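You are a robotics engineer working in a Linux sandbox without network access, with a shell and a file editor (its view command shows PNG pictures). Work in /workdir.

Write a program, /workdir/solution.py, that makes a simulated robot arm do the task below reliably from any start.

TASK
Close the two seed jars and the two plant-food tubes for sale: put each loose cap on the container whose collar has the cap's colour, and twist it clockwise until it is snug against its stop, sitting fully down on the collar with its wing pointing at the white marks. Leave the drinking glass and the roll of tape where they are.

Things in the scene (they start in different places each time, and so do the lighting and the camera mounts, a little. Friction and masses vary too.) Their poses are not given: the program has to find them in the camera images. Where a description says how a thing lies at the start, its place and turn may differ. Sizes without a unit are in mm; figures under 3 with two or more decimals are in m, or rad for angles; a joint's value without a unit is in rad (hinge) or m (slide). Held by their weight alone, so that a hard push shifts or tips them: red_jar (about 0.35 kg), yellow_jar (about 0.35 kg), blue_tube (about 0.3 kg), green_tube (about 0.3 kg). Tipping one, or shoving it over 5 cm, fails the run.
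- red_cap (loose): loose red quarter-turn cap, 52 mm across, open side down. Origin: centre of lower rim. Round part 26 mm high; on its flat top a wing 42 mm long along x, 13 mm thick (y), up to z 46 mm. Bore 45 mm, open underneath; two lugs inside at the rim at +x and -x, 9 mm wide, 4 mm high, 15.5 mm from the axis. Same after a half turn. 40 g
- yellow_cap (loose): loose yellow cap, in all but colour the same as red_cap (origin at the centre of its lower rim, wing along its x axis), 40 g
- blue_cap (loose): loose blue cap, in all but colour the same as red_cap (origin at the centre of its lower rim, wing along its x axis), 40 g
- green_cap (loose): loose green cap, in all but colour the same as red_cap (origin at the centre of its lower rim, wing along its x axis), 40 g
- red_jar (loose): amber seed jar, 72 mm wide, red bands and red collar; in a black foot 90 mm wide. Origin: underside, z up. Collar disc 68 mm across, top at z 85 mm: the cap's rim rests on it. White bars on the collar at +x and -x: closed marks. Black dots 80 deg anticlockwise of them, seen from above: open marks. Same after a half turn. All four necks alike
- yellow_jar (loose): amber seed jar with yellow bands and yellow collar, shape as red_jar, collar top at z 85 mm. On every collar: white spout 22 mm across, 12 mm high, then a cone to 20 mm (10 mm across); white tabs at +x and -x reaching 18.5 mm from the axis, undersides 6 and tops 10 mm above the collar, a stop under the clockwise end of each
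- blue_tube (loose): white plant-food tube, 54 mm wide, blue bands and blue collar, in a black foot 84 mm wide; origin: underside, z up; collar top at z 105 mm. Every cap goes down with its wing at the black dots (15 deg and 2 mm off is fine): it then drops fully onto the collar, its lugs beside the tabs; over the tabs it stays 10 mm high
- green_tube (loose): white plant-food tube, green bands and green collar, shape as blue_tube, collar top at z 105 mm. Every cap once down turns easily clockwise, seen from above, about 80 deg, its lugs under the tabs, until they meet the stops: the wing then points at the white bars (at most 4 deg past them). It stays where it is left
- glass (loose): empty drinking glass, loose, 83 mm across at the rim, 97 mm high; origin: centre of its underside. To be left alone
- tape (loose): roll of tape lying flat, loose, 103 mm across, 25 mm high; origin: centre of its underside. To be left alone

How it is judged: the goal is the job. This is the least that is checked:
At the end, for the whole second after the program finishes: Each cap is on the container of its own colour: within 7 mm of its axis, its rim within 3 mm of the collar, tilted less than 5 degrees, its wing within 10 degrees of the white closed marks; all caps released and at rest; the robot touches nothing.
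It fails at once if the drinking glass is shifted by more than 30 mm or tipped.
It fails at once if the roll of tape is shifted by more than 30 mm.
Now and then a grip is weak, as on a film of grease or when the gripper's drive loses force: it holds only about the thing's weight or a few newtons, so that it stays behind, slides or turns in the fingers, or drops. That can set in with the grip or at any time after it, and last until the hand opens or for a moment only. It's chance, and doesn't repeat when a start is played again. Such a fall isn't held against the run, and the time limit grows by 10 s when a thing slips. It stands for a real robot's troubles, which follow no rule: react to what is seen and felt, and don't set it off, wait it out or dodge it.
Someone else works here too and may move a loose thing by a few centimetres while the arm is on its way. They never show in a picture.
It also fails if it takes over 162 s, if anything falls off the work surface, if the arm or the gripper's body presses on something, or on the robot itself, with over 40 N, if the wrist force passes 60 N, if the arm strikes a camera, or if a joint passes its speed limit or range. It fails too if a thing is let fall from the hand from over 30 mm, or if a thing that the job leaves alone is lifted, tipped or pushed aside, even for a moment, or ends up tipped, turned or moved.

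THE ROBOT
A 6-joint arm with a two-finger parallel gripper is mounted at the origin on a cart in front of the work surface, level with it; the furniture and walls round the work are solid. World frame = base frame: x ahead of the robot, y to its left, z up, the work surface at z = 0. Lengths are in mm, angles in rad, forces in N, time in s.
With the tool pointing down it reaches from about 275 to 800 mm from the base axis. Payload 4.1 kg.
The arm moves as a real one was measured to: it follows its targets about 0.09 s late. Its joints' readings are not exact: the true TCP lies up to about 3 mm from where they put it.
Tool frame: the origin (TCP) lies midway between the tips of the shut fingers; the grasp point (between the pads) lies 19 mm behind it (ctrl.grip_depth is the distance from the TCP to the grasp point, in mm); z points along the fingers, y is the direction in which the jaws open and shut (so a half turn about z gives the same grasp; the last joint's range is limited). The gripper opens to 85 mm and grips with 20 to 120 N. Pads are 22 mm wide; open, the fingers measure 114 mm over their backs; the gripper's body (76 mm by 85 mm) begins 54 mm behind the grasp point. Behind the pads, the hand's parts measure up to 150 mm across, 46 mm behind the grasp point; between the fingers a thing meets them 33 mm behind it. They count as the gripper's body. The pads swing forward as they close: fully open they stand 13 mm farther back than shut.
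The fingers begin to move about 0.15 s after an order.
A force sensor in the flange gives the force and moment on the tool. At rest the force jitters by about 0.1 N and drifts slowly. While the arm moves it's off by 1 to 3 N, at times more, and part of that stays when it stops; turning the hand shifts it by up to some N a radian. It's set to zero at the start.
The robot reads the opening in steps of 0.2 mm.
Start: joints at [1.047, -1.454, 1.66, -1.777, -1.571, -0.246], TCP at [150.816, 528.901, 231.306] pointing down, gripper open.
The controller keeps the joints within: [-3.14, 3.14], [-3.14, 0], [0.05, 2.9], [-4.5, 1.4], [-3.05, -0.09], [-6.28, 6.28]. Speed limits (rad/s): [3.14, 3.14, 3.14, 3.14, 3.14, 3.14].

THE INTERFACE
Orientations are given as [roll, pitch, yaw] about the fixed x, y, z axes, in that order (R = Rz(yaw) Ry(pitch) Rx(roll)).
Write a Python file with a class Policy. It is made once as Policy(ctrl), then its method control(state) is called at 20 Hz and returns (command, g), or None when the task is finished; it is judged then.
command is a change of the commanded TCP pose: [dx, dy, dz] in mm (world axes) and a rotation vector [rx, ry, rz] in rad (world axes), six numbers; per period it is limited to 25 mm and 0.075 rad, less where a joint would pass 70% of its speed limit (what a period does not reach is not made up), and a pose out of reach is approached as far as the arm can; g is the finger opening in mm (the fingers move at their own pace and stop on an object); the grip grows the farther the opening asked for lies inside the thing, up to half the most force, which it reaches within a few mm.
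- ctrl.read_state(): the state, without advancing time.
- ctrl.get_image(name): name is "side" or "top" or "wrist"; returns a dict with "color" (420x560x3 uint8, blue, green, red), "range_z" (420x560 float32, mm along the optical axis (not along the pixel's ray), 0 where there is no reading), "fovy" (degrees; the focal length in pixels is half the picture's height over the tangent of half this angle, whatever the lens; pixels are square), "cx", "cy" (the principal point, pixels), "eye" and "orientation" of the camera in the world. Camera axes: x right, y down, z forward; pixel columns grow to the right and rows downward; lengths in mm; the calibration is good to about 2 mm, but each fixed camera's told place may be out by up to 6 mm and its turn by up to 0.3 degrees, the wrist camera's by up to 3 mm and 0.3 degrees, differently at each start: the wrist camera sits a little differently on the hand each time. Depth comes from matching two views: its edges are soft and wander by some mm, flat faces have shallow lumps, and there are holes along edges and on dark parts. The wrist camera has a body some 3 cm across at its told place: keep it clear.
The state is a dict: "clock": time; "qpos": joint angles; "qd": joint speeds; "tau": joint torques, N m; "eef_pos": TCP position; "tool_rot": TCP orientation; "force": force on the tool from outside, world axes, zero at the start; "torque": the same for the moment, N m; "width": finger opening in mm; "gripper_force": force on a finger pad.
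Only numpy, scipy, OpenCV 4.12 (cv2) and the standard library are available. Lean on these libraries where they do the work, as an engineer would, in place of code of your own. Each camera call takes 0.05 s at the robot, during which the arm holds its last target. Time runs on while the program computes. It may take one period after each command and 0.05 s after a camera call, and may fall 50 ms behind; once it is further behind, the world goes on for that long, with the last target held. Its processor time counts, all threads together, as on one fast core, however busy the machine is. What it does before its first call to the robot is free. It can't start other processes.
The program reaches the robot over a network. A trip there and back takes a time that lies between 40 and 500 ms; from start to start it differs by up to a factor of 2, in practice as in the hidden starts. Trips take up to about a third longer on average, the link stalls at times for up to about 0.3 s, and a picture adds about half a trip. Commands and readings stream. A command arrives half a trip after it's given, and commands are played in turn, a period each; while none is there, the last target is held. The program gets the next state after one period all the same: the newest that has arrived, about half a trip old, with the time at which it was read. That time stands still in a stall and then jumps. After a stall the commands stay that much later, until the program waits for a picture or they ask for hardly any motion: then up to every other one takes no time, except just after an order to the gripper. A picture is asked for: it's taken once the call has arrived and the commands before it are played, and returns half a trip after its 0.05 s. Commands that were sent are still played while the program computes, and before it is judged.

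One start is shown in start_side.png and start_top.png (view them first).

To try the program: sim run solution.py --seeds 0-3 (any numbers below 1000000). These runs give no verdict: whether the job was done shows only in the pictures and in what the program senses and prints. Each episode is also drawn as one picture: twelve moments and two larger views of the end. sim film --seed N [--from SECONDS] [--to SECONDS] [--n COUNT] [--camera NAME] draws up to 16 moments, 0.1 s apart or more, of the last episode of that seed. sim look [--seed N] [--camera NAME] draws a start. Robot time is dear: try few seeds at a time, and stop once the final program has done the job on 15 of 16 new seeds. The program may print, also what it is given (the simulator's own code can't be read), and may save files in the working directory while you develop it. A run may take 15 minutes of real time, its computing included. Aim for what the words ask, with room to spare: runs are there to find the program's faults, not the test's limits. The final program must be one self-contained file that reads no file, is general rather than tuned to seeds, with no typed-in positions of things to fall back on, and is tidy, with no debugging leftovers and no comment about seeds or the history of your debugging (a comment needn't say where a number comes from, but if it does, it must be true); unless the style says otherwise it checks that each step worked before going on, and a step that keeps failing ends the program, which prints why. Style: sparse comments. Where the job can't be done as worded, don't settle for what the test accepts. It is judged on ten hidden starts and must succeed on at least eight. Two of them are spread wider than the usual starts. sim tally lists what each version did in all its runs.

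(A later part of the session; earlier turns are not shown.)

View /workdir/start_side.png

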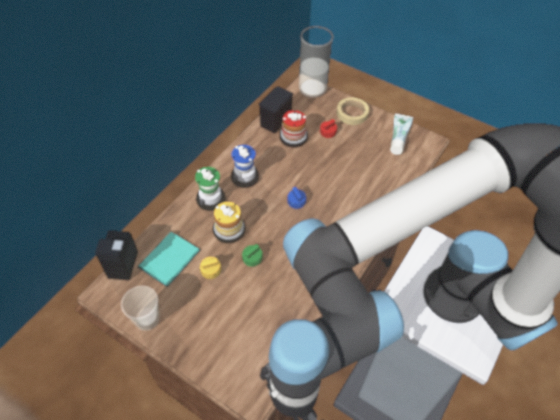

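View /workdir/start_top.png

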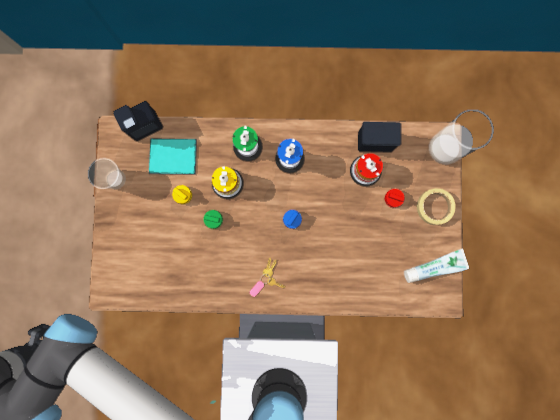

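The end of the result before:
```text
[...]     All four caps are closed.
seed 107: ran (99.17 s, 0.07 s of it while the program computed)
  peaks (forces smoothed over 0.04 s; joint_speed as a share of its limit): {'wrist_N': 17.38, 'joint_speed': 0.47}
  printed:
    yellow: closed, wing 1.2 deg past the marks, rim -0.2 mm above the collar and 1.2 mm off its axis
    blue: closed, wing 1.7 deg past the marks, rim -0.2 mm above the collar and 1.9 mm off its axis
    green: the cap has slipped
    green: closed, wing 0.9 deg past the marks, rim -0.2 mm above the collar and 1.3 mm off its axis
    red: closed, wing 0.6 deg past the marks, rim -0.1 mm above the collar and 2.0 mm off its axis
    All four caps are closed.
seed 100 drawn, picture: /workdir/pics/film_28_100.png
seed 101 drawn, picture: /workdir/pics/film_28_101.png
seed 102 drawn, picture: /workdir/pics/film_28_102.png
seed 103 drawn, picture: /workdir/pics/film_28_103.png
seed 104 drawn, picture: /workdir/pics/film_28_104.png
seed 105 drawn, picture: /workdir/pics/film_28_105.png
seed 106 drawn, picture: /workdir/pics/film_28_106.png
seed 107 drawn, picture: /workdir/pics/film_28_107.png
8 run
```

```bash
cd /workdir; sim run solution.py --seeds 108-115
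```

View /workdir/pics/film_28_107.png

```text
seed 108: ran (89.64 s, 0.05 s of it while the program computed)
  peaks (forces smoothed over 0.04 s; joint_speed as a share of its limit): {'wrist_N': 19.54, 'joint_speed': 0.48}; upsets: ['red_cap was moved 27 mm at 20.1 s']
  printed:
    yellow: closed, wing 2.1 deg past the marks, rim -0.1 mm above the collar and 1.4 mm off its axis
    blue: closed, wing 0.9 deg past the marks, rim 0.1 mm above the collar and 0.8 mm off its axis
    red: closed, wing 2.1 deg past the marks, rim -0.1 mm above the collar and 1.4 mm off its axis
    green: closed, wing 3.0 deg past the marks, rim -0.1 mm above the collar and 0.5 mm off its axis
    All four caps are closed.
seed 109: ran (91.53 s, 0.07 s of it while the program computed)
  peaks (forces smoothed over 0.04 s; joint_speed as a share of its limit): {'wrist_N': 14.58, 'joint_speed': 0.47}
  printed:
    green: closed, wing 0.6 deg past the marks, rim 0.0 mm above the collar and 2.0 mm off its axis
    yellow: closed, wing 2.5 deg past the marks, rim 0.1 mm above the collar and 1.2 mm off its axis
    blue: closed, wing 2.9 deg past the marks, rim -0.0 mm above the collar and 1.8 mm off its axis
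    red: closed, wing 2.2 deg past the marks, rim 0.0 mm above the collar and 1.5 mm off its axis
    All four caps are closed.
seed 110: ran (90.11 s)
  peaks (forces smoothed over 0.04 s; joint_speed as a share of its limit): {'wrist_N': 14.87, 'joint_speed': 0.47}
  printed:
    blue: closed, wing 2.0 deg past the marks, rim 0.2 mm above the collar and 0.4 mm off its axis
    yellow: closed, wing 2.1 deg past the marks, rim 0.1 mm above the collar and 1.2 mm off its axis
    green: closed, wing 2.9 deg past the marks, rim 0.1 mm above the collar and 1.3 mm off its axis
    red: closed, wing 0.4 deg past the marks, rim 0.2 mm above the collar and 1.5 mm off its axis
    All four caps are closed.
seed 111: ran (86.71 s)
  peaks (forces smoothed over 0.04 s; joint_speed as a share of its limit): {'wrist_N': 14.25, 'joint_speed': 0.47}
  printed:
    red: closed, wing 1.7 deg past the marks, rim 0.2 mm above the collar and 1.1 mm off its axis
    yellow: closed, wing 1.0 deg past the marks, rim 0.1 mm above the collar and 0.2 mm off its axis
    blue: closed, wing 1.3 deg past the marks, rim -0.0 mm above the collar and 1.2 mm off its axis
    green: closed, wing 0.8 deg past the marks, rim 0.1 mm above the collar and 1.0 mm off its axis
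    All four caps are closed.
seed 112: ran (91.67 s)
  peaks (forces smoothed over 0.04 s; joint_speed as a share of its limit): {'wrist_N': 12.64, 'joint_speed': 0.47}
  printed:
    blue: closed, wing 2.2 deg past the marks, rim 0.1 mm above the collar and 0.9 mm off its axis
    green: closed, wing 2.6 deg past the marks, rim 0.1 mm above the collar and 1.5 mm off its axis
    red: closed, wing 2.5 deg past the marks, rim 0.3 mm above the collar and 0.6 mm off its axis
    yellow: closed, wing 2.8 deg past the marks, rim 0.1 mm above the collar and 1.1 mm off its axis
    All four caps are closed.
seed 113: ran (93.92 s)
  peaks (forces smoothed over 0.04 s; joint_speed as a share of its limit): {'wrist_N': 12.77, 'joint_speed': 0.47}
  printed:
    red: closed, wing 1.5 deg past the marks, rim 0.1 mm above the collar and 2.2 mm off its axis
    blue: closed, wing 2.3 deg past the marks, rim 0.1 mm above the collar and 0.4 mm off its axis
    green: closed, wing 1.4 deg past the marks, rim 0.1 mm above the collar and 1.0 mm off its axis
    yellow: closed, wing 2.0 deg past the marks, rim 0.0 mm above the collar and 1.7 mm off its axis
    All four caps are closed.
seed 114: ran (99.89 s)
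  peaks (forces smoothed over 0.04 s; joint_speed as a share of its limit): {'wrist_N': 13.65, 'joint_speed': 0.48}
  printed:
    red: closed, wing 2.0 deg past the marks, rim 0.1 mm above the collar and 1.6 mm off its axis
    blue: closed, wing 1.1 deg past the marks, rim -0.2 mm above the collar and 1.9 mm off its axis
    green: closed, wing 2.6 deg past the marks, rim -0.1 mm above the collar and 1.9 mm off its axis
    yellow: closed, wing 2.3 deg past the marks, rim 0.1 mm above the collar and 0.5 mm off its axis
    All four caps are closed.
seed 115: ran (91.4 s, 0.06 s of it while the program computed)
  peaks (forces smoothed over 0.04 s; joint_speed as a share of its limit): {'wrist_N': 15.75, 'joint_speed': 0.48}
  printed:
    yellow: closed, wing 0.4 deg past the marks, rim -0.1 mm above the collar and 0.1 mm off its axis
    green: closed, wing 1.4 deg past the marks, rim -0.4 mm above the collar and 1.0 mm off its axis
    red: closed, wing 0.2 deg past the marks, rim -0.3 mm above the collar and 1.2 mm off its axis
    blue: closed, wing 2.1 deg past the marks, rim -0.3 mm above the collar and 1.4 mm off its axis
    All four caps are closed.
seed 108 drawn, picture: /workdir/pics/film_36_108.png
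seed 109 drawn, picture: /workdir/pics/film_36_109.png
seed 110 drawn, picture: /workdir/pics/film_36_110.png
seed 111 drawn, picture: /workdir/pics/film_36_111.png
seed 112 drawn, picture: /workdir/pics/film_36_112.png
seed 113 drawn, picture: /workdir/pics/film_36_113.png
seed 114 drawn, picture: /workdir/pics/film_36_114.png
seed 115 drawn, picture: /workdir/pics/film_36_115.png
8 run
```

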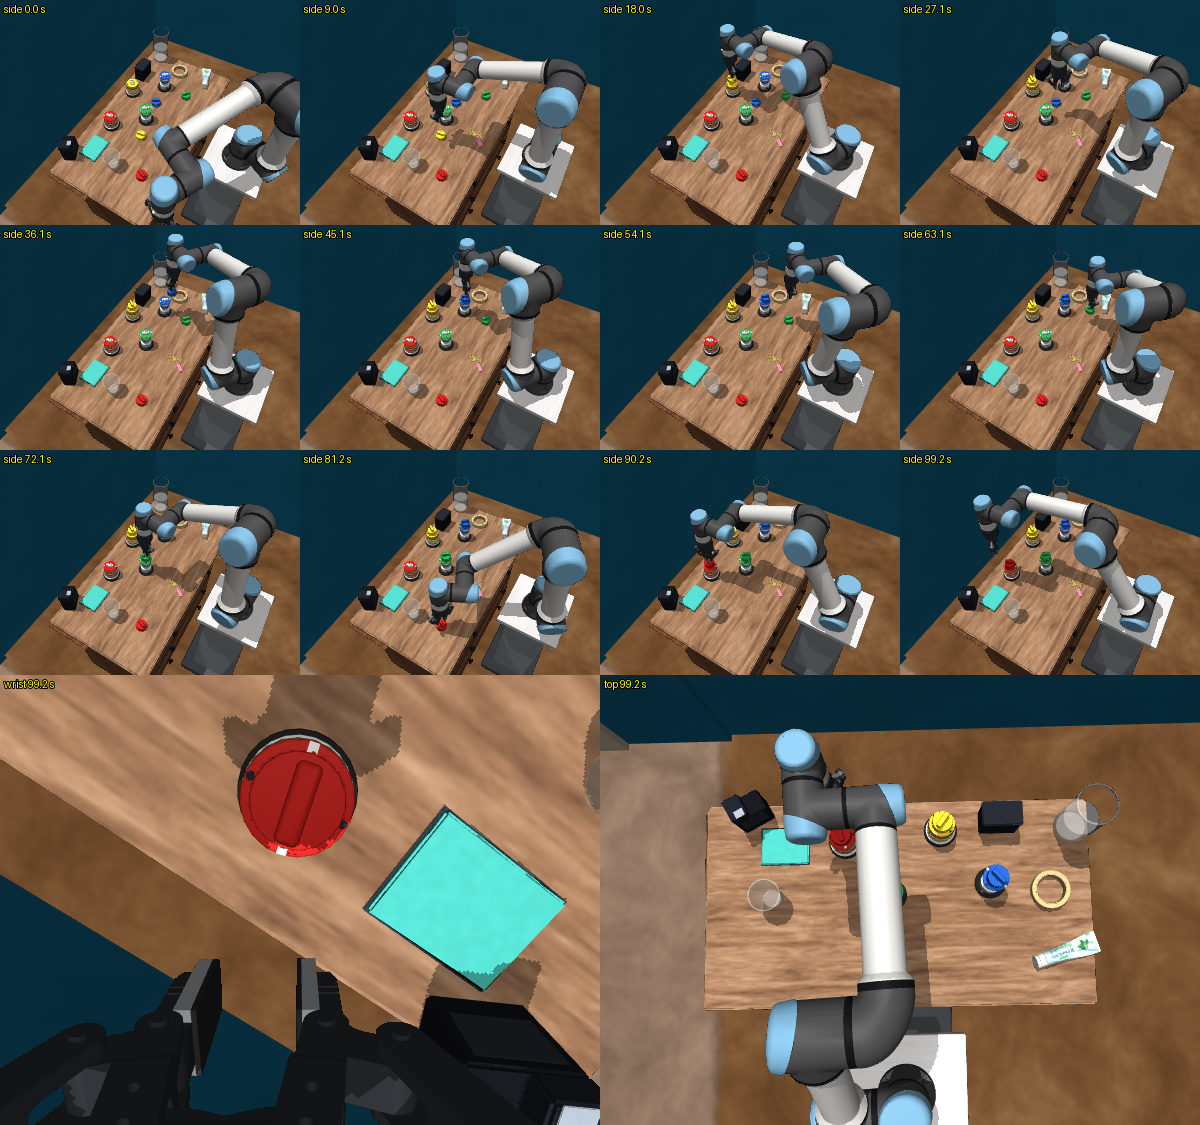

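```bash
cd /workdir; python3 - <<'E'
import cv2,numpy as np,glob
T=[];B=[]
for s in range(100,116):
    a=cv2.imread(glob.glob('pics/film_*_%d.png'%s)[0])
    T.append(np.hstack([a[700:900,190:410],cv2.resize(a[770:1020,690:1130],(352,200))]))
    f,l=a[0:225,0:300],a[450:675,900:1200]
    B.append(cv2.resize(np.dstack([cv2.cvtColor(l,6)]*2+[cv2.cvtColor(f,6)])[20:215,40:250],None,fx=2,fy=2))
cv2.imwrite('m.png',np.vstack([np.hstack(T[i:i+4]) for i in range(0,16,4)]))
cv2.imwrite('m2.png',np.vstack([np.hstack(B[i:i+4]) for i in range(0,16,4)]))
E
sim tally; grep -nE "open\(|pickle|seed [0-9]" solution.py
```

View /workdir/m.png

View /workdir/m2.png

```text
version 1, p0.py: 1 runs, on seeds 0; peak wrist force 0 N, highest fall 0 mm, largest shift of a thing to be left alone 0 mm
version 2, p1.py: 1 runs, on seeds 0; peak wrist force 3 N, highest fall 0 mm, largest shift of a thing to be left alone 0 mm
version 3, dev.py: 1 runs, on seeds 0; peak wrist force 15 N, highest fall 0 mm, largest shift of a thing to be left alone 0 mm
version 4, dev.py: 4 runs, on seeds 1-4; peak wrist force 26 N, highest fall 0 mm, largest shift of a thing to be left alone 0 mm
version 5, dev.py: 6 runs, on seeds 4-9; peak wrist force 23 N, highest fall 0 mm, largest shift of a thing to be left alone 0 mm
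version 6, dev.py: 4 runs, on seeds 10-13; peak wrist force 31 N, highest fall 139 mm, largest shift of a thing to be left alone 0 mm
version 7, dev.py: 2 runs, on seeds 14-15; peak wrist force 15 N, highest fall 112 mm, largest shift of a thing to be left alone 0 mm
version 8, dev.py: 1 runs, on seeds 16; peak wrist force 14 N, highest fall 0 mm, largest shift of a thing to be left alone 0 mm
version 9, solution.py as it stands: 16 runs, on seeds 100-115; peak wrist force 20 N, highest fall 130 mm, largest shift of a thing to be left alone 0 mm
```

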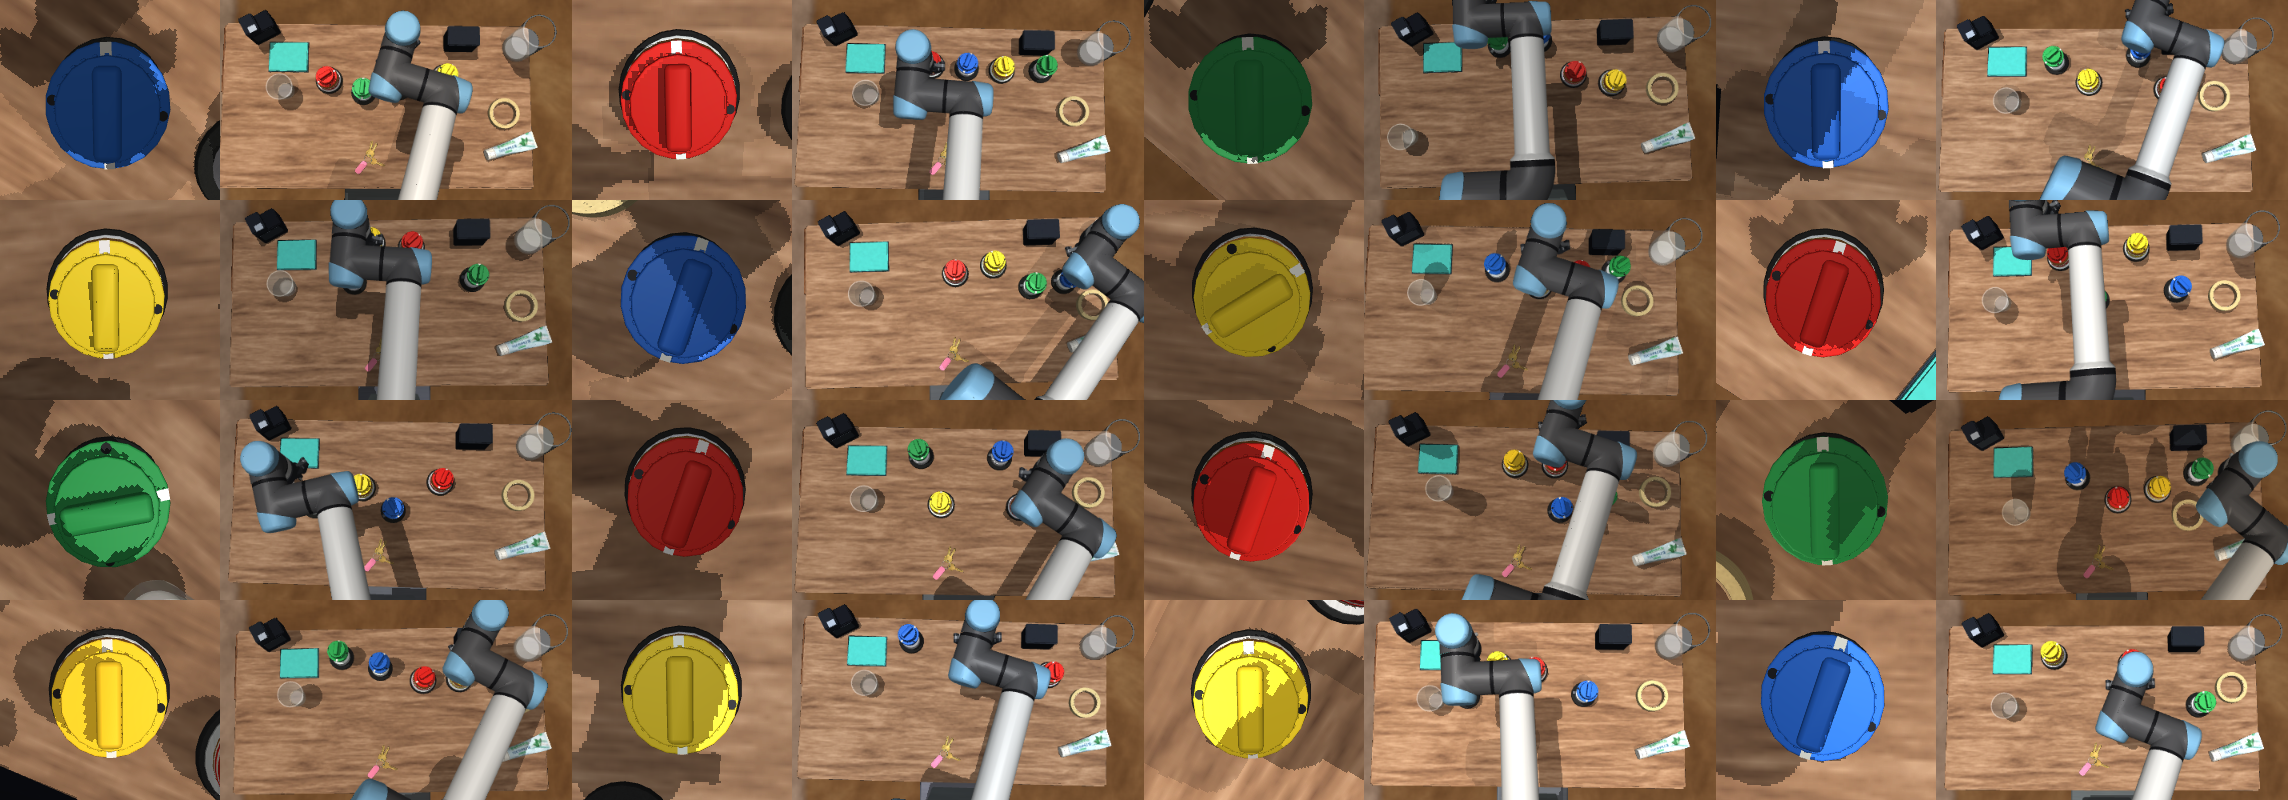

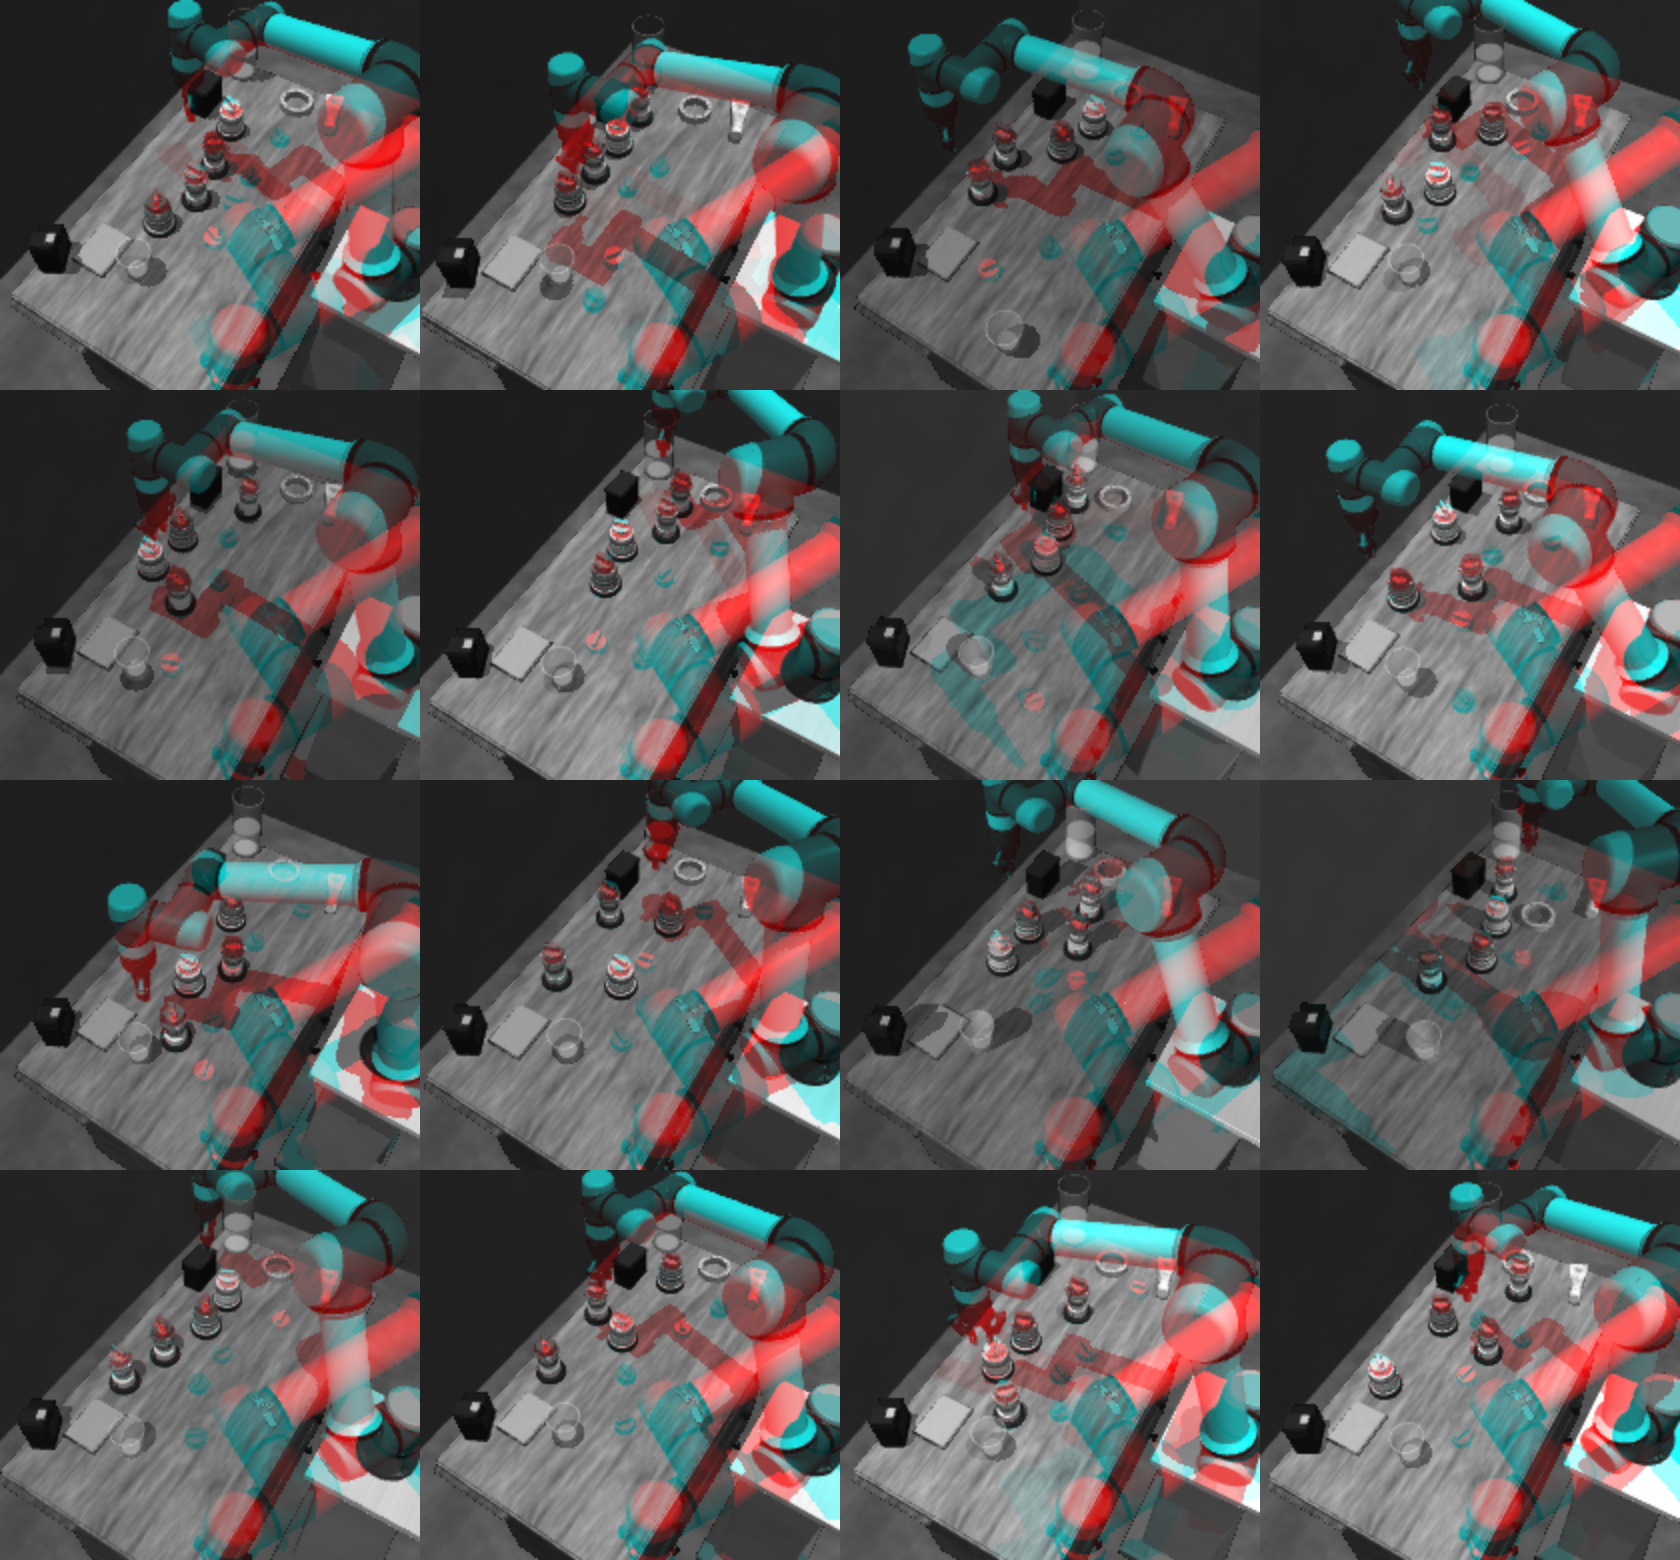

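```bash
cd /workdir; sim film --seed 106 --from 73 --to 85 --n 16 --camera wrist; sim film --seed 107 --from 52 --to 59.5 --n 16 --camera wrist
```

```text
picture: /workdir/pics/part_1_106.png
picture: /workdir/pics/part_2_107.png
```

View /workdir/pics/part_1_106.png

View /workdir/pics/part_2_107.png

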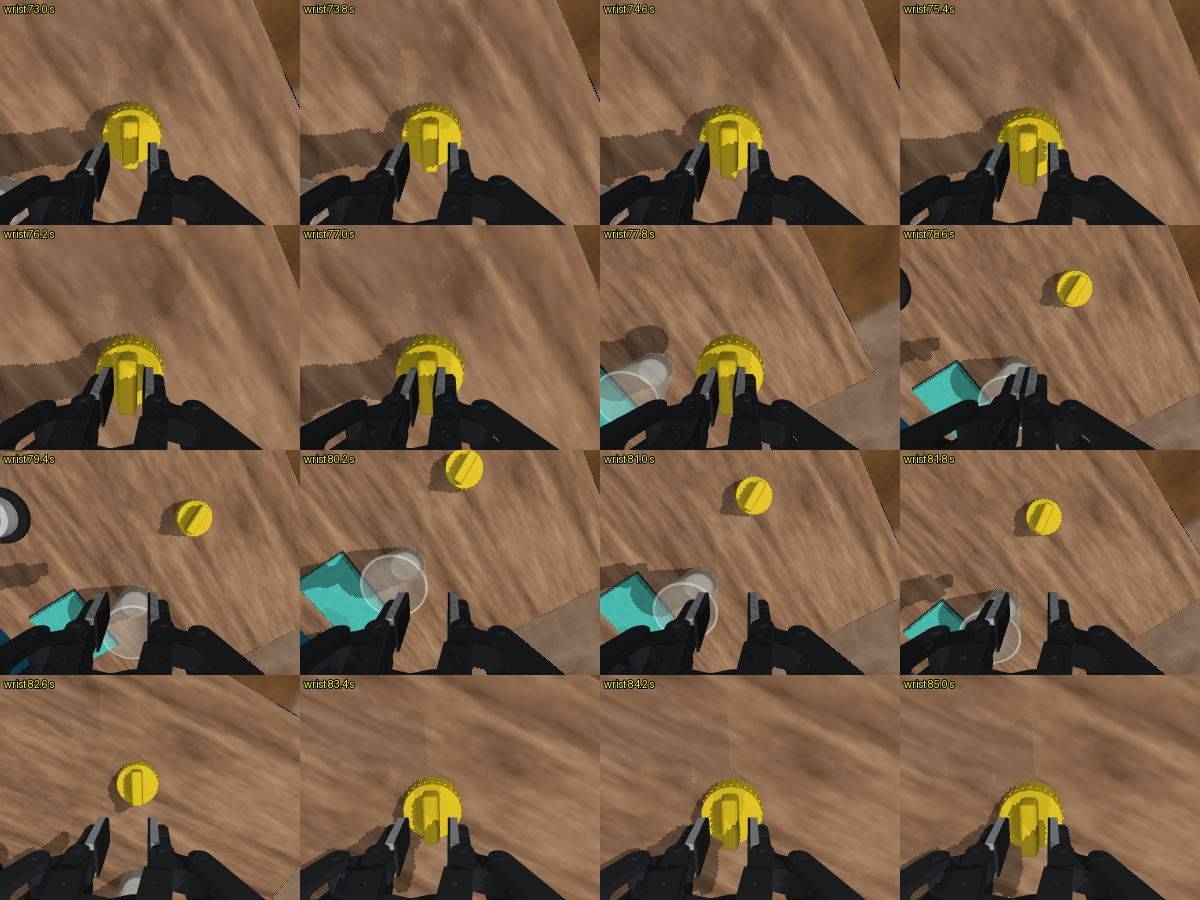

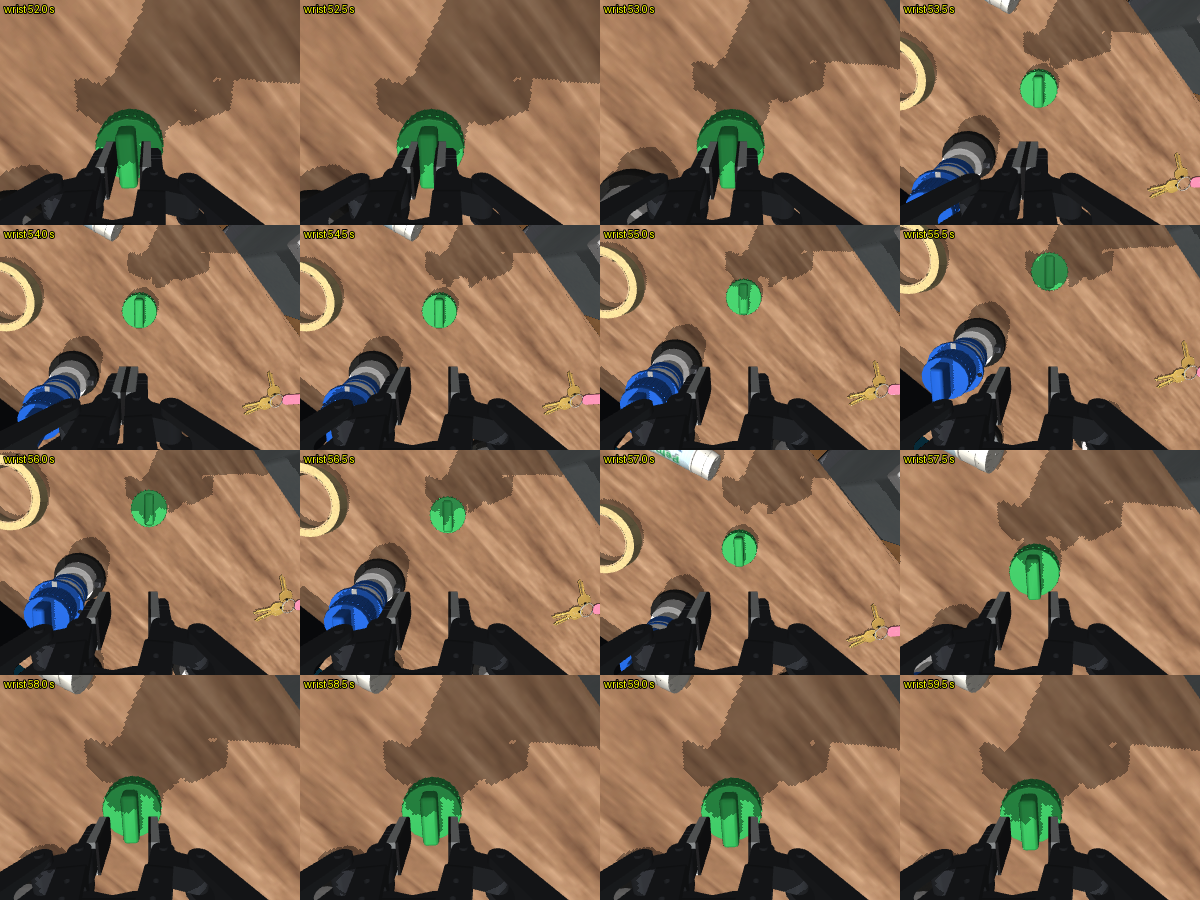

